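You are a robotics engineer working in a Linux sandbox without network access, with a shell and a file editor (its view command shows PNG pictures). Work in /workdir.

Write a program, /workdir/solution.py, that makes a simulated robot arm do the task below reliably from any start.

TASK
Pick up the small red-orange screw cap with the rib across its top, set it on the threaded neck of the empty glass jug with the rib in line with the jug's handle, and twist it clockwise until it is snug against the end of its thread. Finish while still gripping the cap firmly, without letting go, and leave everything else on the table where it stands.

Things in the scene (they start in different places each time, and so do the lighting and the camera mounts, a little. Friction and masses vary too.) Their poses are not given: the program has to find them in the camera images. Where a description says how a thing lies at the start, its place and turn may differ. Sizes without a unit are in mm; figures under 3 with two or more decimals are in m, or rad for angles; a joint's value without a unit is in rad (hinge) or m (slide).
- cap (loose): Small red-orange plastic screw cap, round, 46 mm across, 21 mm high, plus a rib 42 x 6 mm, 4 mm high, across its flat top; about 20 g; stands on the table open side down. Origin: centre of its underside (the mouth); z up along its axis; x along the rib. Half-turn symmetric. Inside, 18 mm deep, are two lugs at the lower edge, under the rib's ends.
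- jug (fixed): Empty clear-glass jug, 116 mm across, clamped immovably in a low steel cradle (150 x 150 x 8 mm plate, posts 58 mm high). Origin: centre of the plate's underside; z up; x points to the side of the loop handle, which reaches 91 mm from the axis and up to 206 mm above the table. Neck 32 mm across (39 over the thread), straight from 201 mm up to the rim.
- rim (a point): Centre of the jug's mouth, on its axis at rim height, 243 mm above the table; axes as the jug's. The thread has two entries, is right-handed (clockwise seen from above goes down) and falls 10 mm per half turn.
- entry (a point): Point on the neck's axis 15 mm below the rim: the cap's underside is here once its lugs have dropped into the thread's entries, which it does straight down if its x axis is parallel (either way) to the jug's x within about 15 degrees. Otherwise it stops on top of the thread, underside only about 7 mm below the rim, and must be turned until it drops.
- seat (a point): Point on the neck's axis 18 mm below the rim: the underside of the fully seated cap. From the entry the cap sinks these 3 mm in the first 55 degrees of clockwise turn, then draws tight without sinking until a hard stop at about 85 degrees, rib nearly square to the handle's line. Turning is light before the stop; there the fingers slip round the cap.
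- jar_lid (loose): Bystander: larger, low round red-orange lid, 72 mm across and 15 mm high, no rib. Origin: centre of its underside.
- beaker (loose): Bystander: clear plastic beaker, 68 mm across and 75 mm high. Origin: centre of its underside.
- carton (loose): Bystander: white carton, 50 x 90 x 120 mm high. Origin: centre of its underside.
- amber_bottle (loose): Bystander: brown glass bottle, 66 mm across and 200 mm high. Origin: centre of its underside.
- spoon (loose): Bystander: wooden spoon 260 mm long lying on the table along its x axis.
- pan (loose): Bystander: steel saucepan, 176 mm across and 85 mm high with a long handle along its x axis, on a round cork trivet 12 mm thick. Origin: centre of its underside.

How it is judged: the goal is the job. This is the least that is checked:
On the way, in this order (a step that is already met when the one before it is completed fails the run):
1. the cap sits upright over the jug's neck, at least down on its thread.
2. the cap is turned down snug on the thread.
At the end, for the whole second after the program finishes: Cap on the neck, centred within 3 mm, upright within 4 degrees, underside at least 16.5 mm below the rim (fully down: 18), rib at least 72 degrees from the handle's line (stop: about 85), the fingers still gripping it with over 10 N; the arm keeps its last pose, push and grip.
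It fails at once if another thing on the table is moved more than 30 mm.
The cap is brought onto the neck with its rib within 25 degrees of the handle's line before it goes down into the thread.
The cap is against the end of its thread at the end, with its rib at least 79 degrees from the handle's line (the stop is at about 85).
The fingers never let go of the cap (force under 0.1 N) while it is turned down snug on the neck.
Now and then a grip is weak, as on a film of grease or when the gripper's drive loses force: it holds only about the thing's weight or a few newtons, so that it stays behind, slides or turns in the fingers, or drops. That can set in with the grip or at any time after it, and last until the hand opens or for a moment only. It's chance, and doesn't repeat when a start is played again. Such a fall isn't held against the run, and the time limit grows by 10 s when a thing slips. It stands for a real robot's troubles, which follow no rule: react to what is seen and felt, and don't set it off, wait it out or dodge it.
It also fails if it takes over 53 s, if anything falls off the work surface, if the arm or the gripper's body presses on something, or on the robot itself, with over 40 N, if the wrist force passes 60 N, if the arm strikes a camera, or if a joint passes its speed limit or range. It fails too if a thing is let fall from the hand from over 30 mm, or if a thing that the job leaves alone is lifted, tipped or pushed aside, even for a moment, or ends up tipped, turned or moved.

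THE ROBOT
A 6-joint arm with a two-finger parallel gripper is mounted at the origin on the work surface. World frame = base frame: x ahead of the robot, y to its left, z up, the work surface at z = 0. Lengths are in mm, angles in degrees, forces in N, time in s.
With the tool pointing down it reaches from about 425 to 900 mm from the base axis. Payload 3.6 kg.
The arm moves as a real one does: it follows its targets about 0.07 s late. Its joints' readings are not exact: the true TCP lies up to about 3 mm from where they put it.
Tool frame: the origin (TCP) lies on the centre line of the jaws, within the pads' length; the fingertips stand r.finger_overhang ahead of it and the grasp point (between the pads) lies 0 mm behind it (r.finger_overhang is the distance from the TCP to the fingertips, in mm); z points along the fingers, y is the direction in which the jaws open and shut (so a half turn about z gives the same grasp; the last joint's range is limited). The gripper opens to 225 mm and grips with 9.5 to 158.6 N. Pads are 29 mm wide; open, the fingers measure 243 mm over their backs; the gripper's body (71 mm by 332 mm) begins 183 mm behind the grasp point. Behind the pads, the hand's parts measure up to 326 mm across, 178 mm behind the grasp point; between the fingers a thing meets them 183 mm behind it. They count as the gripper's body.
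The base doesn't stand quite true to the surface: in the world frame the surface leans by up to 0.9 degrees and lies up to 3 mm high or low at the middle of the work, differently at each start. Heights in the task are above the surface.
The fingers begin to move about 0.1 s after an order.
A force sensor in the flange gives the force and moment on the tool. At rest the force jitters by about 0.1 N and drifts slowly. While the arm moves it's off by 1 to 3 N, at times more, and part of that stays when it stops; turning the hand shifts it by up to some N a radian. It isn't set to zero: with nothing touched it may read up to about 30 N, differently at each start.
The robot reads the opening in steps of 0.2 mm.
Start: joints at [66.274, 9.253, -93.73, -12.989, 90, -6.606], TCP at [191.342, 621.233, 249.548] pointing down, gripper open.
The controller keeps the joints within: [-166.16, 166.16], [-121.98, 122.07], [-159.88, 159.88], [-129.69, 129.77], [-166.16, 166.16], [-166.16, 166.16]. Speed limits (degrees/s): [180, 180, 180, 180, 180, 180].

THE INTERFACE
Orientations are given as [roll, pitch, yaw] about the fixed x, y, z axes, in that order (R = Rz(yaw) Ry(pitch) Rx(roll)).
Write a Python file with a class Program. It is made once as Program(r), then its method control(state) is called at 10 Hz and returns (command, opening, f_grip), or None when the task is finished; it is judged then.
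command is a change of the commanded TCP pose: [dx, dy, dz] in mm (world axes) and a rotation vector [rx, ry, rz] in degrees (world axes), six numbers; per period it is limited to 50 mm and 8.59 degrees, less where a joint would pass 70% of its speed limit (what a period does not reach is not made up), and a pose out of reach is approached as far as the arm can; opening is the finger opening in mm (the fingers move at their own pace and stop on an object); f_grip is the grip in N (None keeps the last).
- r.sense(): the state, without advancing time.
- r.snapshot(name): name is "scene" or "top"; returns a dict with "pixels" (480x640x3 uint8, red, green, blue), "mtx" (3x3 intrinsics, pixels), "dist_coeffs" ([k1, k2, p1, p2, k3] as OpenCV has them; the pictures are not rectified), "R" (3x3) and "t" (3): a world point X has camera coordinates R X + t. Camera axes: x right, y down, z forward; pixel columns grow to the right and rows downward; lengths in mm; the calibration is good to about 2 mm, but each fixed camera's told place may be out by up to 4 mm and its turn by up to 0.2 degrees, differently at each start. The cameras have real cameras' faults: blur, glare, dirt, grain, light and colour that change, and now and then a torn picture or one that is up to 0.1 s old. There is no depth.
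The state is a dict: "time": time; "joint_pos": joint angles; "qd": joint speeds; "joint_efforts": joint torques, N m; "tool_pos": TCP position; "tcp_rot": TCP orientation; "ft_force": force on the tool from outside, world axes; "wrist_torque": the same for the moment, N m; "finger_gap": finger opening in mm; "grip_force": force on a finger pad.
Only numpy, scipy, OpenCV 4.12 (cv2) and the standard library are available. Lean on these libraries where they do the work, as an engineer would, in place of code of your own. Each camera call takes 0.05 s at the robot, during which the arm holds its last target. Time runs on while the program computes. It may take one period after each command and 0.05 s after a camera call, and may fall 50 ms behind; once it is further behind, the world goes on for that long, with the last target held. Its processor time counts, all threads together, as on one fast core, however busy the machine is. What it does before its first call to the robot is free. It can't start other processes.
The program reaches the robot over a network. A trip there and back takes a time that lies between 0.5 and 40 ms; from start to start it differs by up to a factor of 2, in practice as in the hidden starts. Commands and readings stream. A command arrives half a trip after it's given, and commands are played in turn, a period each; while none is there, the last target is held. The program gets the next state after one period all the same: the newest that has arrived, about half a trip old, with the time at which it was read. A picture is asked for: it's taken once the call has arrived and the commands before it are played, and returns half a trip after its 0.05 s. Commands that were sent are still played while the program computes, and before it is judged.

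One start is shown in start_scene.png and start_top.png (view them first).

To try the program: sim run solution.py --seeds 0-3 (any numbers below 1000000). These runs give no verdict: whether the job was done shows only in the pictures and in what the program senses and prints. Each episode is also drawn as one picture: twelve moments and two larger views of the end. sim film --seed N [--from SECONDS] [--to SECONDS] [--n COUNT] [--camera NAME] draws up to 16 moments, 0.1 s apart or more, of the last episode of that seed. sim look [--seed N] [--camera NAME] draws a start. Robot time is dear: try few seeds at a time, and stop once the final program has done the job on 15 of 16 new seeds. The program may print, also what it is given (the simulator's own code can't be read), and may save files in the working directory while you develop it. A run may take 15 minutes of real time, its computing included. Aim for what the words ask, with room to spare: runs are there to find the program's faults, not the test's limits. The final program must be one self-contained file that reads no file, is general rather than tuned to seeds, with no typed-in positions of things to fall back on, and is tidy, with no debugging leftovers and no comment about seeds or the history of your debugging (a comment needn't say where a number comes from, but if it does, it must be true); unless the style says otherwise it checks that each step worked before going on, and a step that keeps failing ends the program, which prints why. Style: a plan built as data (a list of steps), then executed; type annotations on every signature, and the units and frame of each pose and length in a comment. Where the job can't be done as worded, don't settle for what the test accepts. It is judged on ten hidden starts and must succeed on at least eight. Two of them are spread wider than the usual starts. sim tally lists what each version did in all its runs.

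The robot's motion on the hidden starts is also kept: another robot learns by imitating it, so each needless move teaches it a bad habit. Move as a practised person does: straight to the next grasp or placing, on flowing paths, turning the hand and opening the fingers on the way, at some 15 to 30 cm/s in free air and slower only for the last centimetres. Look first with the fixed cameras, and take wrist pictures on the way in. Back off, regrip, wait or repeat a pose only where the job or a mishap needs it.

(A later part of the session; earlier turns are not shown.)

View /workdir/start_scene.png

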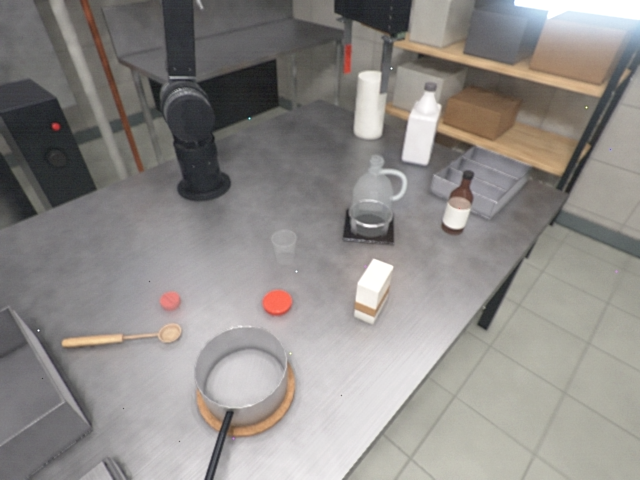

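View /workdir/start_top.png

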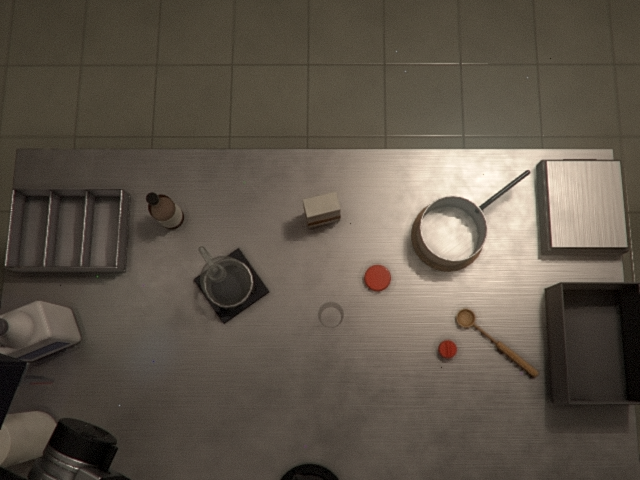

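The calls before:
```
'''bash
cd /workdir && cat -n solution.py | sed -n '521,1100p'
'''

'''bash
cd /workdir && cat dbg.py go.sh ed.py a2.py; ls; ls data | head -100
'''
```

```text
   521	
   522	
   523	def wrist_angle(place: Array, yaw: float) -> float:
   524	    """The last joint's angle with the hand pointing down at `place` (mm, world) and `yaw`."""
   525	    return np.arctan2(place[1], place[0]) - np.arcsin(SIDE_OFFSET / np.hypot(*place[:2])) - yaw
   526	
   527	
   528	def body_clearance(cap: Array, yaw: float, jug: Array, jug_yaw: float) -> float:
   529	    """Level distance (mm) from the hand's body over the cap to the jug's neck and handle."""
   530	    spine = jug + np.linspace(0, 75, 6)[:, None] * rot_z(jug_yaw)[:, 0]  # mm, world
   531	    local = np.abs((spine - cap) @ rot_z(yaw))[:, :2] - (BODY[0][1], BODY[1][1])
   532	    return float(np.linalg.norm(np.maximum(local, 0), axis=1).min()) - 22
   533	
   534	
   535	def finger_clutter(top: View, cap: Array, yaw: float) -> float:
   536	    """Share (0..1) of the table under the open fingers, round the cap (mm, world), that shows
   537	    something warm-coloured, such as the lid, the spoon or the trivet."""
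   538	    x, y = np.meshgrid(np.linspace(-22, 22, 12), np.linspace(33, 56, 8))  # mm, hand frame
   539	    under = np.stack([x, y, np.full_like(x, 10)], -1).reshape(-1, 3)
   540	    points = cap + np.vstack([under, under * (1, -1, 1)]) @ rot_z(yaw).T
   541	    colour, around = (np.log(sample(top.rgb, top.project(p)) + 10)
   542	                      for p in (points, cap + circle(60, 0, 60)))
   543	    warmth = colour[:, 0] - colour[:, 2] - np.median(around[:, 0] - around[:, 2])
   544	    return float(np.mean(warmth > 0.25))
   545	
   546	
   547	def choose_yaws(top: View, sight: float, hand_yaw: float, cap: Array, rib_yaw: float,
   548	                jug: Array, jug_yaw: float) -> tuple[float, float]:
   549	    """The hand's yaws at the cap and over the jug (both mm, world): little turning, room for the
   550	    fingers, the body and the twist, and the held cap open to a camera in direction `sight`."""
   551	    options = []
   552	    for pick in np.radians(np.arange(-220, 220, 5)):
   553	        if abs(wrist_angle(cap, pick)) > WRIST_RANGE:
   554	            continue
   555	        crowding = (20 * finger_clutter(top, cap, pick)
   556	                    + max(35 - body_clearance(cap, pick, jug, jug_yaw), 0))
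   557	        for half_turns in (-1, 0, 1):
   558	            place = pick + wrap(jug_yaw - rib_yaw, np.pi) + half_turns * np.pi
   559	            if np.radians(25) < wrist_angle(jug, place) + WRIST_RANGE < 2 * WRIST_RANGE - 2.0:
   560	                turning = 0.5 * abs(pick - hand_yaw) + abs(place - pick)
   561	                hidden = 5 * wrap(place - sight - np.radians(25), np.pi) ** 2
   562	                options.append((crowding + turning + hidden, pick, place))
   563	    _, pick, place = min(options)
   564	    return float(pick), float(place)
   565	
   566	
   567	# ---------------------------------------------------------------- doing
   568	
   569	class Arm:
   570	    """The commanded hand, the latest readings, and the basic moves."""
   571	
   572	    def __init__(self, state: State) -> None:
   573	        self.state = state
   574	        self.place = np.array(state["tool_pos"], float)  # commanded TCP, mm, world
   575	        self.orientation = Rotation.from_euler("xyz", state["tcp_rot"], degrees=True)
   576	        self.yaw = float(np.radians(state["tcp_rot"][2]))
   577	        self.stride = np.zeros(3)  # the last commanded shift, mm, world
   578	        self.tilt = np.zeros(3)  # commanded lean from pointing down, rotation vector, world
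   579	        self.opening, self.grip = OPENING, GRIP
   580	        self.zero = self.wrench()
   581	
   582	    @property
   583	    def tcp(self) -> Array:
   584	        """The TCP as read (mm, world)."""
   585	        return np.array(self.state["tool_pos"], float)
   586	
   587	    @property
   588	    def tcp_yaw(self) -> float:
   589	        """The hand's yaw as read."""
   590	        return self.yaw + wrap(np.radians(self.state["tcp_rot"][2]) - self.yaw, 2 * np.pi)
   591	
   592	    @property
   593	    def has_cap(self) -> bool:
   594	        """Whether the fingers stand the cap's width apart."""
   595	        return abs(self.state["finger_gap"] - 2 * CAP_RADIUS) < 5
   596	
   597	    def wrench(self) -> Array:
   598	        """The force (N) and moment (N mm) as read, world axes."""
   599	        return np.append(self.state["ft_force"], 1000 * np.array(self.state["wrist_torque"]))
   600	
   601	    def load(self) -> Array:
   602	        """Force (N) and moment (N mm) on the tool since it was last zeroed, world axes."""
   603	        return self.wrench() - self.zero
   604	
   605	    def push(self) -> Array:
   606	        """The force on the held cap (N, world). Its level part is taken from the moment, which
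   607	        drifts less than the force does."""
   608	        load = self.load()
   609	        return np.array([-load[4] / SENSOR_LEVER, load[3] / SENSOR_LEVER, load[2]])
   610	
   611	    def give_way(self, force: Array) -> Array:
   612	        """Let joints 2, 4 and 5 each turn a little with a force (N, world) on the cap. Leans the
   613	        hand accordingly and returns the TCP's shift (mm, world). A straight shift would not do:
   614	        joint 2 sticks, and the other joints' share of the move would then add to the force."""
   615	        out, side, _ = rot_z(np.radians(self.state["joint_pos"][0])).T
   616	        shift = np.zeros(3)
   617	        for axis, lever in ((side, self.place - SHOULDER_HEIGHT * UP),
   618	                            (side, WRIST_OUT * out - WRIST_DOWN * UP), (out, -WRIST_DOWN * UP)):
   619	            way = np.cross(axis, lever)
   620	            turn = YIELD * np.clip(force @ way / np.linalg.norm(way), -20, 20) / np.linalg.norm(way)
   621	            shift += turn * way
   622	            self.tilt = self.tilt + turn * axis
   623	        self.tilt = np.clip(self.tilt, -MAX_TILT, MAX_TILT)
   624	        return shift
   625	
   626	    def go(self, place: Array, yaw: float) -> Command:
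   627	        """The command for one period's move to `place` (mm, world) and `yaw`."""
   628	        orientation = Rotation.from_rotvec(self.tilt) * pointing_down(yaw)
   629	        self.stride, turn = place - self.place, orientation * self.orientation.inv()
   630	        self.place, self.yaw, self.orientation = np.array(place), yaw, orientation
   631	        return [*self.stride, *turn.as_rotvec(degrees=True)], self.opening, self.grip
   632	
   633	    def stay(self, periods: int) -> Motion:
   634	        """Hold the pose."""
   635	        for _ in range(periods):
   636	            yield self.go(self.place, self.yaw)
   637	
   638	    def settle(self) -> Motion:
   639	        """Hold the pose until the arm has caught up with it."""
   640	        for _ in range(15):
   641	            yield from self.stay(1)
   642	            if np.linalg.norm(self.tcp - self.place) < 1.5 and abs(self.tcp_yaw - self.yaw) < 0.02:
   643	                break
   644	
   645	    def brake(self) -> Motion:
   646	        """Come to rest along the present direction."""
   647	        while (length := np.linalg.norm(self.stride)) > 10:  # mm a period
   648	            yield self.go(self.place + self.stride * (1 - 10 / length), self.yaw)
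   649	
   650	    def glide(self, waypoints: list[Array], yaw: float, steady: tuple[float, float] = (0, 0),
   651	              end_speed: float = SPEED) -> Motion:
   652	        """Follow a flowing path through waypoints (mm, world), turning to `yaw` on the way."""
   653	        self.tilt = np.zeros(3)
   654	        for pose in flowing_path([self.place, *waypoints], (self.yaw, yaw), steady, end_speed):
   655	            yield self.go(*pose)
   656	
   657	    def close(self) -> Motion:
   658	        """Shut the fingers and wait until they have stopped."""
   659	        self.opening, self.grip = 0.0, GRIP
   660	        for period in range(12):
   661	            gap = self.state["finger_gap"]
   662	            yield from self.stay(1)
   663	            if period >= 3 and self.state["finger_gap"] < 2 * CAP_RADIUS + 3:
   664	                if self.state["grip_force"] > 0.8 * GRIP or gap == self.state["finger_gap"]:
   665	                    break
   666	
   667	
   668	class Job:
   669	    """What is known of the cap and the jug, and the steps that the plan is made of."""
   670	
   671	    def __init__(self, robot: Any) -> None:
   672	        self.robot = robot
   673	        self.arm = Arm(robot.sense())
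   674	        self.grip_height = robot.finger_overhang + TIP_CLEARANCE  # mm, TCP over cap's underside
   675	        self.survey: Survey
   676	        self.cap_name = "cap"  # the survey's name for the cap where it last stood
   677	        self.jug_yaw = self.pick_yaw = self.place_yaw = 0.0
   678	        self.regripped = False  # since it was turned, so that the hand's yaw doesn't tell the cap's
   679	        self.grasp: Hand = (np.zeros(3), 0.0)  # as read when the fingers shut
   680	        self.hold = np.zeros(3)  # the held cap's underside centre, mm, from the TCP, hand frame
   681	        self.rim = np.zeros(3)  # mm, world, as the arm's readings have it
   682	
   683	    # What is known.
   684	
   685	    def view(self, camera: str, shots: int) -> View:
   686	        """A fresh picture; the arm's readings are brought up to date with it."""
   687	        pictures = [self.robot.snapshot(camera) for _ in range(shots)]
   688	        self.arm.state = self.robot.sense()
   689	        return View(pictures)
   690	
   691	    def cap_at(self, tcp: Array, yaw: float) -> Array:
   692	        """The held cap's underside centre (mm, world) with the hand at this pose."""
   693	        return tcp + rot_z(yaw) @ self.hold
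   694	
   695	    def depth(self) -> float:
   696	        """The held cap's underside below the rim (mm), by the arm's readings."""
   697	        return float(self.rim[2] - self.arm.tcp[2] - self.hold[2])
   698	
   699	    def cruise_height(self) -> float:
   700	        """The TCP height (mm, world) at which the fingers pass over the jug."""
   701	        return self.rim[2] + JUG_CLEARANCE + self.robot.finger_overhang
   702	
   703	    def update(self) -> None:
   704	        """Solve the survey and take the rim's place from it."""
   705	        self.survey.reconcile()
   706	        self.rim = self.survey.on_table("jug", RIM_HEIGHT) - self.survey.values["arm"]
   707	
   708	    def note_disc(self, name: str, views: dict[str, View], radius: float,
   709	                  height: float) -> list[tuple[View, Array]]:
   710	        """Find a red disc (sizes in mm) on the table and tell the survey. Returns each view that
   711	        shows it, with its underside centre there (mm, world)."""
   712	        places = (find_disc(view, radius, height) for view in views.values())
   713	        rough = next((place for place in places if place is not None), None)
   714	        sightings = []
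   715	        for camera, view in views.items() if rough is not None else ():
   716	            pixel = fit_disc(view, rough, radius, height, 9)
   717	            if pixel is not None:
   718	                self.survey.saw_on_table(name, camera, pixel)
   719	                sightings.append((view, view.lift(pixel, 0)))
   720	        return sightings
   721	
   722	    def note_cap(self, views: dict[str, View], remedy: str) -> None:
   723	        """Find the cap on the table and settle how to take it."""
   724	        self.cap_name = f"cap {len(self.survey.values)}"
   725	        sightings = self.note_disc(self.cap_name, views, CAP_RADIUS, CAP_HEIGHT)
   726	        rib_yaw = find_rib(sightings) if sightings else None
   727	        if rib_yaw is None:
   728	            raise Failure("no cap is seen standing rib up on the table", remedy)
   729	        self.update()
   730	        cap = self.survey.on_table(self.cap_name)
   731	        if not MIN_REACH < np.hypot(*cap[:2]) < MAX_REACH:
   732	            raise Failure("the cap is out of reach")
   733	        sight = self.survey.views["scene"].eye - self.rim
   734	        self.pick_yaw, self.place_yaw = choose_yaws(
   735	            views.get("top", self.survey.views["top"]), np.arctan2(sight[1], sight[0]),
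   736	            self.arm.yaw, cap, rib_yaw, self.rim, self.jug_yaw)
   737	        self.regripped = False
   738	
   739	    def surveyed_hold(self) -> Array:
   740	        """The cap in the hand (mm, from the TCP, hand frame); the jaws centre it along y."""
   741	        (tcp, yaw), values = self.grasp, self.survey.values
   742	        offset = self.survey.on_table(self.cap_name) - tcp - values["arm"] - values["arm at cap"]
   743	        return (offset @ rot_z(yaw)) * (1, 0, 1)
   744	
   745	    def in_scene(self, point: Array) -> Array:
   746	        """Where the scene camera's calibration puts a point as the arm reads it (mm, world)."""
   747	        return self.survey.apparent("scene", point + self.survey.values["arm"])
   748	
   749	    def note_hand(self, name: str, errors: tuple[str, ...]) -> View:
   750	        """Show the survey the hand, whose reading is off by these of its unknowns."""
   751	        view = self.view("scene", 1)
   752	        tcp, survey = self.arm.tcp, self.survey
   753	        fit = fit_hand(view, (self.in_scene(tcp), self.arm.tcp_yaw))
   754	        if fit is not None:
   755	            survey.saw(name, "scene", lambda: tcp + sum(survey.values[e] for e in errors), *fit)
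   756	            self.update()
   757	        return view
   758	
   759	    def see_cap(self, view: View, base: Array) -> tuple[Array, Array, float] | None:
   760	        """Look between the fingers for the cap, near `base` (mm, world). Returns its pixel, the
   761	        picture's scale upward (px per mm) and how much higher (mm) than `base` it appears."""
   762	        base, hand = self.in_scene(base), (self.in_scene(self.arm.tcp), self.arm.tcp_yaw)
   763	        pixel = fit_disc(view, base, CAP_RADIUS, CAP_HEIGHT, 6, hand)
   764	        if pixel is None:
   765	            return None
   766	        upward = view.project(base + UP) - view.project(base)
   767	        return pixel, upward, float((pixel - view.project(base)) @ upward / (upward @ upward))
   768	
   769	    def check_hold(self, remedy: str = "grip anew") -> None:
   770	        """Raise if the cap has left the fingers."""
   771	        if not self.arm.has_cap:
   772	            raise Failure("the cap has slipped out of the fingers", remedy)
   773	
   774	    def crest(self, over_jug: Array, at_table: Array) -> Array:
   775	        """The top of the arch (mm, world) between a TCP place over the jug and one at the table."""
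   776	        way = np.linalg.norm((over_jug - at_table)[:2])
   777	        return at_height(along_arc(over_jug, at_table, min(120 / way, 0.9)), over_jug[2] + 25)
   778	
   779	    # The steps.
   780	
   781	    def look(self) -> Motion:
< truncated lines 262-320 >
   841	    def align(self) -> Motion:
   842	        """See where the hand is and how the cap sits in it; bring the cap just above the rim."""
   843	        arm = self.arm
   844	        view = self.note_hand("hand at jug", ("arm",))
   845	        arm.zero = arm.wrench()
   846	        self.hold = self.surveyed_hold()
   847	        tcp, axes, survey = arm.tcp, rot_z(arm.tcp_yaw), self.survey
   848	        seen = self.see_cap(view, tcp + axes @ self.hold)
   849	        if seen is not None and seen[2] < -5.5:
   850	            self.hold[2] += seen[2]  # it has slid down between the pads
   851	        elif seen is not None and seen[2] < 9:
   852	            pixel, upward, _ = seen
   853	            survey.saw("held cap", "scene",
   854	                       lambda: tcp + survey.values["arm"] + axes @ self.surveyed_hold(),
   855	                       pixel, upward[None] / np.linalg.norm(upward) / 0.55)
   856	            self.update()
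   857	            self.hold = self.surveyed_hold()
   858	        self.check_hold()
   859	        if CARRYING_GRIP < arm.state["grip_force"] < WEAK_GRIP:
   860	            raise Failure("the grip has gone weak", "put back")
   861	        yield from arm.glide([self.rim + 6 * UP - rot_z(arm.yaw) @ self.hold], arm.yaw,
   862	                             end_speed=40)
   863	
   864	    def move_cap(self, force: Array, sink: float = 0.0, turn: float = 0.0) -> Command:
   865	        """Give way to a force (N, world), sink (mm) and turn clockwise about the cap's axis."""
   866	        arm = self.arm
   867	        cap = self.cap_at(arm.place, arm.yaw) + arm.give_way(force) - sink * UP
   868	        return arm.go(cap - rot_z(arm.yaw - turn) @ self.hold, arm.yaw - turn)
   869	
   870	    def turn_cap(self, turn: float, sink: float = 0.0) -> Command:
   871	        """Turn the cap clockwise and sink it (mm), easing any load but a light downward push."""
   872	        force = self.arm.push()
   873	        return self.move_cap(force - np.clip(force, -1, (1, 1, 6)), sink, turn)
   874	
   875	    def check_grip_on_neck(self) -> None:
   876	        """Raise if the cap is gone, or if the hand sinks on without it."""
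   877	        self.check_hold()
   878	        weak = self.arm.state["grip_force"] < WEAK_GRIP and self.depth() > ENTERED_DEPTH
   879	        if weak or self.depth() > ENTRY_DEPTH + 5:
   880	            raise Failure("the cap slides in the fingers", "grip anew")
   881	
   882	    def sink_until_stopped(self) -> Motion:
   883	        """Lower the cap, letting the neck guide it, until it rests on something."""
   884	        depths: deque[float] = deque(maxlen=3)  # mm, over the last periods of pressing
   885	        for _ in range(70):
   886	            self.check_grip_on_neck()
   887	            force, depth = self.arm.push(), self.depth()
   888	            if force[2] < 0.55 * PRESS:
   889	                depths.clear()
   890	            else:
   891	                depths.append(depth)
   892	                if len(depths) >= 2 and depth > ENTRY_DEPTH - 1:
   893	                    return
   894	                if len(depths) == 3 and depth - depths[0] < 0.25:
   895	                    return
   896	            sink = (1.2 if depth < ENTRY_DEPTH - 6 else 0.7) * max(1 - force[2] / PRESS, 0) ** 2
   897	            yield self.move_cap(force - np.clip(force, (-1, -1, -np.inf), (1, 1, PRESS + 3)),
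   898	                                np.clip(sink, 0.15 * (force[2] < PRESS), 1.2))
   899	
   900	    def slide(self, target: Array, yaw: float) -> Motion:
   901	        """Push the resting cap toward a TCP place (mm, world) and yaw, until it gets there, meets
   902	        the neck's side or drops."""
   903	        arm, start_depth = self.arm, self.depth()
   904	        way = at_height(target - arm.tcp, 0)
   905	        way /= np.linalg.norm(way) + 1e-9
   906	        for period in range(25):
   907	            self.check_grip_on_neck()
   908	            force = arm.push()
   909	            walled = period > 3 and force @ way < -0.75 * NUDGE
   910	            if walled or (target - arm.tcp) @ way < 0 or self.depth() > start_depth + 1.5:
   911	                return
   912	            turn = np.clip(arm.yaw - yaw, -np.radians(3), np.radians(3))
   913	            yield self.move_cap(force + NUDGE * way - 0.8 * PRESS * UP, turn=turn)
   914	
   915	    def slides(self) -> list[tuple[Array, float]]:
   916	        """Where to push a cap that has stopped short: TCP places (mm, world) with yaws."""
   917	        load = self.arm.load()
   918	        toward_neck = np.array([-load[4] - SENSOR_LEVER * load[0],  # the side that bears the load
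   919	                                load[3] - SENSOR_LEVER * load[1], 0])
   920	        if self.depth() < THREAD_TOP_DEPTH / 2:  # on the rim: all round
   921	            way = toward_neck / (np.linalg.norm(toward_neck) + 1e-9)
   922	            moves = [(rot_z(turn) @ way, 0.0) for turn in np.radians([0, 90, 180, 270])]
   923	        else:  # on the thread: the lugs centre it along the rib, so sweep across the rib
   924	            way = rot_z(self.jug_yaw)[:, 1]
   925	            pushed = self.arm.push() @ way
   926	            way = way * np.copysign(1, pushed if abs(pushed) > 2.5 else toward_neck @ way)
   927	            moves = [(way * side, turn) for side, turn in
   928	                     zip((1, -1, 1, -1), np.radians([0, 0, 10, -10]))]
   929	        return [(self.arm.tcp + 4.5 * way, self.place_yaw - turn) for way, turn in moves]
   930	
   931	    def lower(self) -> Motion:
   932	        """Lower the cap by feel until its lugs rest in the thread's entries."""
   933	        if self.depth() > ENTERED_DEPTH:
   934	            return  # it dropped in before it was gripped anew
   935	        for _ in range(3):
   936	            yield from self.sink_until_stopped()
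   937	            resting = self.depth()
   938	            if resting > ENTERED_DEPTH:
   939	                return
   940	            for target, yaw in self.slides():
   941	                yield from self.slide(target, yaw)
   942	                if self.depth() > resting + 1.5:
   943	                    break
   944	            else:
   945	                break
   946	        if self.depth() < ENTERED_DEPTH - 1.5:
   947	            raise Failure("the cap does not go down the neck", "lift off")
   948	
   949	    def torque_gain(self, record: list[tuple[float, float]]) -> float:
   950	        """Add the hand's yaw and torque (N mm) to a record; return the torque gained over the last
   951	        7 degrees. The reading itself drifts too much as the hand turns."""
   952	        yaw, torque = self.arm.tcp_yaw, float(self.arm.load()[5])
   953	        record.append((yaw, torque))
   954	        earlier = [then for at, then in record if abs(at - yaw) > np.radians(7)]
   955	        return torque - (earlier[-1] if earlier else record[0][1])
   956	
   957	    def twist(self) -> Motion:
   958	        """Turn the cap clockwise until the end of the thread stops it. The grip is light at first,
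   959	        so that the cap can shift between the pads, and firm for the last of the turn."""
   960	        arm = self.arm
   961	        record: list[tuple[float, float]] = []
   962	        start_depth, rate, felt = self.depth(), 0.0, False  # mm, rad/s
   963	        for _ in range(120):
   964	            self.check_hold()
   965	            if self.torque_gain(record) > STOP_FELT:
   966	                felt, rate, arm.grip = True, 0.0, max(arm.grip, GRIP)
   967	                for _ in range(3):
   968	                    yield self.turn_cap(0)
   969	                if self.torque_gain(record) > STOP_HELD:
   970	                    return
   971	            turn = self.place_yaw - arm.yaw
   972	            to_go = np.degrees(STOP_TURN - turn)
   973	            if arm.state["grip_force"] < WEAK_GRIP and turn > SINKING_TURN - np.radians(5):
   974	                raise Failure("the grip has gone weak", "turn anew")
   975	            if (to_go < -40 or self.depth() > start_depth + 8
   976	                    or wrist_angle(arm.place, arm.yaw) > WRIST_RANGE):
   977	                raise Failure("the fingers slip round the cap", "turn anew")
   978	            arm.grip = FULL_GRIP if to_go < -20 else GRIP if to_go < 10 or felt else LIGHT_GRIP
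   979	            cruise = 13 if felt else 30 if self.regripped else 50  # deg/s
   980	            limit = np.interp(to_go, (-25, -20, 2, 14), (25, 13, 13, cruise))  # deg/s
   981	            pace = np.interp(np.linalg.norm(arm.push()), (15, 35), (1, 0))
   982	            rate = min(rate + np.radians(20), pace * np.radians(limit))
   983	            # The hand sinks less than the thread does: it follows a pull better than a push.
   984	            sinking = turn < SINKING_TURN and not self.regripped
   985	            pitch = 0.6 * (SEAT_DEPTH - ENTRY_DEPTH) / SINKING_TURN if sinking else 0  # mm/rad
   986	            yield self.turn_cap(rate * PERIOD, pitch * rate * PERIOD)
   987	        raise Failure("the cap binds in the thread", "turn anew")
   988	
   989	    def confirm(self) -> Motion:
   990	        """Check that it is the thread's end that stopped the cap, and that the grip is firm."""
   991	        arm = self.arm
   992	        self.check_hold()
   993	        short = self.place_yaw - arm.tcp_yaw < STOP_TURN - np.radians(22) and not self.regripped
   994	        if short or self.depth() < SEAT_DEPTH - 5:
   995	            raise Failure("the cap jams before the end of the thread",
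   996	                          None if self.regripped else "unscrew")
   997	        if arm.state["grip_force"] < GRIP / 2:
   998	            raise Failure("the grip has gone weak", "turn anew")
   999	        yield from ()
  1000	
  1001	    # The steps that follow a mishap.
  1002	
  1003	    def let_go(self) -> Motion:
  1004	        """Part the fingers just clear of the cap."""
  1005	        self.arm.opening = 2 * CAP_RADIUS + 8
  1006	        yield from self.arm.stay(4)
  1007	
  1008	    def rise(self) -> Motion:
  1009	        """Stop, open the hand and lift it clear of the things round it."""
  1010	        arm = self.arm
  1011	        arm.opening = OPENING
  1012	        yield from arm.brake()
  1013	        by_jug = np.linalg.norm((arm.place - self.rim)[:2]) < 80
  1014	        clear = self.cruise_height() if by_jug else UPRIGHT_RUN + self.grip_height
  1015	        if arm.place[2] < clear - 5:
  1016	            yield from arm.glide([at_height(arm.place, clear)], arm.yaw)
  1017	        yield from arm.stay(4)
  1018	
  1019	    def glance(self) -> Motion:
  1020	        """Find the cap again with the scene camera, which sees under the hand."""
  1021	        self.note_cap({"scene": self.view("scene", 3)}, "search")
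  1022	        yield from ()
  1023	
  1024	    def stand_aside(self) -> Motion:
  1025	        """Swing the arm past the jug, out of the top camera's view of the table."""
  1026	        arm, cruise = self.arm, self.cruise_height()
  1027	        aside = at_height(rot_z(np.radians(30)) @ self.rim, cruise)
  1028	        if np.linalg.norm(aside - arm.place) > 10:
  1029	            yaw = arm.yaw + wrist_angle(aside, 0) - wrist_angle(arm.place, 0)
  1030	            yield from arm.glide([at_height(arm.place, cruise + 20), aside], yaw)
  1031	            yield from arm.stay(2)
  1032	
  1033	    def search(self) -> Motion:
  1034	        """Find the cap again with both cameras."""
  1035	        self.note_cap({camera: self.view(camera, 3) for camera in ("top", "scene")}, "search")
  1036	        yield from ()
  1037	
  1038	    def turn_back(self) -> Motion:
  1039	        """Ease the cap back to where it is not yet snug, so that it may be let go."""
  1040	        arm = self.arm
  1041	        arm.grip = GRIP
  1042	        excess = np.degrees(self.place_yaw - arm.yaw - SINKING_TURN)
  1043	        for _ in range(int(np.clip(excess, 0, 40) / 5)):
  1044	            yield self.turn_cap(-np.radians(5))
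  1045	        yield from arm.stay(2)
  1046	
  1047	    def regrip(self) -> Motion:
  1048	        """Take a fresh grip on the cap where it has settled on the neck, with the whole twist
  1049	        ahead. A cap that is let go in the thread runs down it by itself."""
  1050	        arm = self.arm
  1051	        yield from self.let_go()
  1052	        entry = at_height(self.cap_at(arm.tcp, arm.tcp_yaw), self.rim[2] - ENTRY_DEPTH)
  1053	        seen = self.see_cap(self.view("scene", 3), entry)
  1054	        if seen is None:
  1055	            raise Failure("the cap is not on the neck", "fetch again")
  1056	        depth = min((0.0, THREAD_TOP_DEPTH, SEAT_DEPTH - 1),
  1057	                    key=lambda rest: abs(ENTRY_DEPTH - seen[2] - rest))
  1058	        underside = self.rim[2] - depth
  1059	        height = underside + np.clip(arm.tcp[2] - underside, self.grip_height - 7, self.grip_height)
  1060	        goal = at_height(entry - rot_z(self.place_yaw) @ self.hold, height)
  1061	        yield from arm.glide([goal], self.place_yaw, end_speed=40)
  1062	        yield from arm.settle()
  1063	        arm.zero = arm.wrench()
  1064	        yield from arm.close()
  1065	        self.check_hold("fetch again")
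  1066	        self.hold[2], self.regripped = underside - arm.tcp[2], True
  1067	
  1068	    def unscrew(self) -> Motion:
  1069	        """Turn the cap back to the thread's entries."""
  1070	        while (turn := self.place_yaw - self.arm.yaw) > 1e-3:
  1071	            yield self.turn_cap(-min(turn, np.radians(4)))
  1072	
  1073	    def lift_off(self) -> Motion:
  1074	        """Raise the cap above the rim again, with a grip that lets it go if it is caught."""
  1075	        arm = self.arm
  1076	        arm.grip = LIGHT_GRIP
  1077	        while self.cap_at(arm.place, arm.yaw)[2] < self.rim[2] + HOVER:
  1078	            yield self.move_cap(at_height(arm.push(), 0), sink=-1.5 if self.depth() > 0 else -3)
  1079	        arm.grip = GRIP
  1080	        yield from arm.settle()
  1081	        self.check_hold()
  1082	
  1083	    def put_back(self) -> Motion:
  1084	        """Stand the cap on the table again where it was picked up."""
  1085	        arm = self.arm
  1086	        goal = self.grasp[0] + (1 + self.surveyed_hold()[2] - self.hold[2]) * UP
  1087	        waypoints = [self.crest(arm.place, goal), goal + UPRIGHT_RUN * UP, goal]
  1088	        for command in arm.glide(waypoints, self.pick_yaw, (30, UPRIGHT_RUN), end_speed=40):
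  1089	            if arm.place[2] < goal[2] + 10:
  1090	                arm.grip = LIGHT_GRIP
  1091	            yield command
  1092	            self.check_hold("fetch again")
  1093	        yield from arm.stay(2)
  1094	        yield from self.let_go()
  1095	
  1096	
  1097	@dataclass(frozen=True)
  1098	class Step:
  1099	    """One step of the plan; its action raises Failure if it didn't work."""
  1100	    name: str
```

```text

import pickle, os, time
np.set_printoptions(suppress=True)
class Rec:
    def __init__(s,r): s.r=r; s.finger_overhang=r.finger_overhang; s.pics=[]; s.f=lambda st:st
    def sense(s): return s.f(s.r.sense())
    def snapshot(s,n):
        a=s.r.snapshot(n); s.pics.append((n,s.r.sense(),a)); return a
_P=Program
class _Dev(_P):
    def __init__(s,r):
        s.rec=Rec(r); super().__init__(s.rec); s.log=[]; s.tag=''; s.t={}
    def control(s,st):
        j=s.job; a=j.arm
        st=HOOK_IN(s,st)
        c=super().control(st)
        fr=s.commands.gi_frame
        tag=fr.f_locals['step'].action.__name__ if fr else 'end'
        if tag!=s.tag:
            if tag in('twist','end') or s.tag=='regrip':
                e=(j.cap_at(a.tcp,a.tcp_yaw)-j.rim)
                print(f"  {st['time']:.1f} {tag}: cap-rim {e.round(1)} turn {np.degrees((j.place_yaw-a.tcp_yaw)):.1f} load {a.load().round(0)} grip {st['grip_force']:.0f} tilt {np.degrees(a.tilt[:2]).round(1)}")
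            s.t[tag]=st['time']
        s.tag=tag
        s.log.append((tag,st,a.yaw,a.place.copy(),a.load(),j.depth(),(j.place_yaw-a.tcp_yaw),(j.place_yaw-a.yaw)))
        if np.linalg.norm(a.push())>42 and tag!='reach': print('  HIGH',tag,round(st['time'],1),a.load().round(0),(a.tcp-a.place).round(1),round(j.depth(),1),round(np.degrees(j.place_yaw-a.tcp_yaw),1),st['grip_force'])
        if c is None or st['time']>62:
            s.rec.snapshot('scene'); s.rec.snapshot('scene'); s.rec.snapshot('scene')
            k=f"{os.getpid()}_{int(time.time()*1000)%100000}"
            pickle.dump(dict(log=s.log,pics=s.rec.pics,jy=j.jug_yaw,rim=j.rim,hold=j.hold,vals=j.survey.values,hook=FAULT),open(f'data/r{k}.pkl','wb'))
            print('  file',k,'yaws',np.degrees([j.jug_yaw,j.pick_yaw,j.place_yaw]).round(),'hold',j.hold.round(1),{k:round(v,1) for k,v in s.t.items()}); return None
        return HOOK_OUT(s,c)
_see=Job.see_cap
def see(s,v,b):
    o=_see(s,v,b); print('  rise',o and round(o[2],1)); return o
Job.see_cap=see
_sl=Job.slide
def sl(s,t,y):
    a=s.arm; p=a.tcp; t0=a.state['time']; d0=s.depth()
    yield from _sl(s,t,y)
    print(f"  slide {t0:.1f}-{a.state['time']:.1f} depth {d0:.1f}->{s.depth():.1f}",((t-p)@rot_z(s.jug_yaw))[:2].round(1),((a.tcp-p)@rot_z(s.jug_yaw))[:2].round(1))
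Job.slide=sl

FAULT=None
VERIFY=True
def HOOK_IN(s,st):
    st=dict(st); a=s.job.arm
    if getattr(s,'fake',0):
        if a.opening>40: s.fake=0
        elif FAULT=='weak': st['grip_force']=5.
        elif FAULT=='grease': st['grip_force']=a.grip; st['finger_gap']=45.
    return st
def HOOK_OUT(s,c):
    j=s.job; a=j.arm; t=a.state['time']-s.t.get(s.tag,0)
    if not hasattr(s,'done'):
        if FAULT=='drop' and s.tag=='carry' and t>.75 or FAULT=='dropneck' and s.tag=='lower' and t>.1:
            s.done=1; s.n=2
        if FAULT=='weak' and s.tag=='carry' and t>1.5 or FAULT=='grease' and s.tag=='twist' and t>.3: s.done=1; s.fake=1
        if FAULT=='offset' and s.tag=='align': s.done=1
    if getattr(s,'n',0)>0: s.n-=1; return c[0],56,c[2]
    if getattr(s,'fake',0) and FAULT=='grease' and c[1]<40: return c[0],49,c[2]
    return c
_up=Job.update
def up(s):
    _up(s)
    if FAULT=='offset': s.rim=s.rim+rot_z(s.jug_yaw)@(6.5,2,0)
Job.update=up
_lo=Job.lower
def lo(s):
    if FAULT=='liftoff' and not hasattr(s,'once'):
        s.once=1; yield from s.sink_until_stopped(); raise Failure('test','lift off')
    yield from _lo(s)
lo.__name__='lower'; FASTEN_STEP=Step("lower",lo)
for L in [PLAN,*REMEDIES.values()]:
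    for i,x in enumerate(L):
        if x.action is _lo: L[i]=FASTEN_STEP
class Program(_Dev):
    g=None
    def control(s,st):
        if s.g is None:
            c=super().control(st)
            if c is not None or not VERIFY: return c
            s.g=s.verify()
        s.job.arm.state=st
        return next(s.g,None)
    def verify(s):
        j=s.job; a=j.arm
        yield from a.stay(10)
        print('  after 1 s',a.load().round(0),a.state['grip_force'])
        a.opening=72; yield from a.stay(4)
        yield from a.glide([a.place+60*UP,rot_z(.55)@a.place+60*UP],a.yaw+.55); yield from a.stay(2)
        o=[]
        for cam in('top','scene'):
            v=j.view(cam,3); b=j.survey.apparent(cam,j.survey.on_table('jug',225)); p=fit_disc(v,b,23,21,4)
            r=None if p is None else find_rib([(v,v.lift(p,b[2]))])
            o.append(None if r is None else round(np.degrees(j.jug_yaw-r)%180,1))
        print('  FINAL RIB',*o)
#!/bin/bash
# go.sh fault seeds
cat solution.py dbg.py | sed "s/^FAULT=None/FAULT=$1/" > dev_$2.py; sim run dev_$2.py --seeds $2 | grep -v drawn; rm dev_$2.py
s=open('solution.py').read()
def rep(a,b,new=None):
    global s
    if new is None:
        assert s.count(a)==1,(s.count(a),a); s=s.replace(a,b)
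    else:
        i=s.index(a); j=s.index(b,i); s=s[:i]+new+s[j:]
    open('solution.py','w').write(s)
import pickle,sys,numpy as np
np.set_printoptions(suppress=True,linewidth=200)
d=pickle.load(open(f'data/r{sys.argv[1]}.pkl','rb'))
a,b=map(float,sys.argv[2:4])
for tag,s,y,p,l,dep,t,tc in d['log']:
    if a<s['time']<b: print(f"{s['time']:.2f}",tag,p.round(1),(s['tool_pos']-p).round(1),f'd {dep:.1f} turn {np.degrees(tc):.1f} {np.degrees(t):.1f}',l[:3].round(1),l[3:].round(0),round(s['finger_gap'],1),round(s['grip_force'],1))
a1.py
a2.py
a3.py
a4.py
data
dbg.py
dev.py
ed.py
exp.py
go.sh
grab.py
k.py
m1.py
m2.py
old
p_est.py
p_exp.py
p_head.py
p_vis.py
pics
solution.py
start_scene.png
start_top.png
t1.py
t10.py
t2.py
t3.py
t4.py
t5.py
t6.py
t7.py
t8.py
t9.py
v0.py
e12.pkl
e13.pkl
e14.pkl
g0.pkl
g1.pkl
g10.pkl
g11.pkl
g2.pkl
g3.pkl
g4.pkl
g5.pkl
g6.pkl
g7.pkl
g8.pkl
g9.pkl
r11089_79621.pkl
r14799_26419.pkl
r16442_66678.pkl
r1898_33409.pkl
r1900_37347.pkl
r1902_41537.pkl
r1903_54863.pkl
r19584_80615.pkl
r21178_48203.pkl
r21188_50874.pkl
r21189_51286.pkl
r21190_54019.pkl
r21191_49934.pkl
r22146_76775.pkl
r22170_68900.pkl
r26318_14764.pkl
r26319_5052.pkl
r26322_9717.pkl
r26326_997.pkl
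r27076_87031.pkl
r27233_34493.pkl
r27451_46410.pkl
r27814_52486.pkl
r3276_72264.pkl
r3381_99977.pkl
r3873_86904.pkl
r4843_97636.pkl
```

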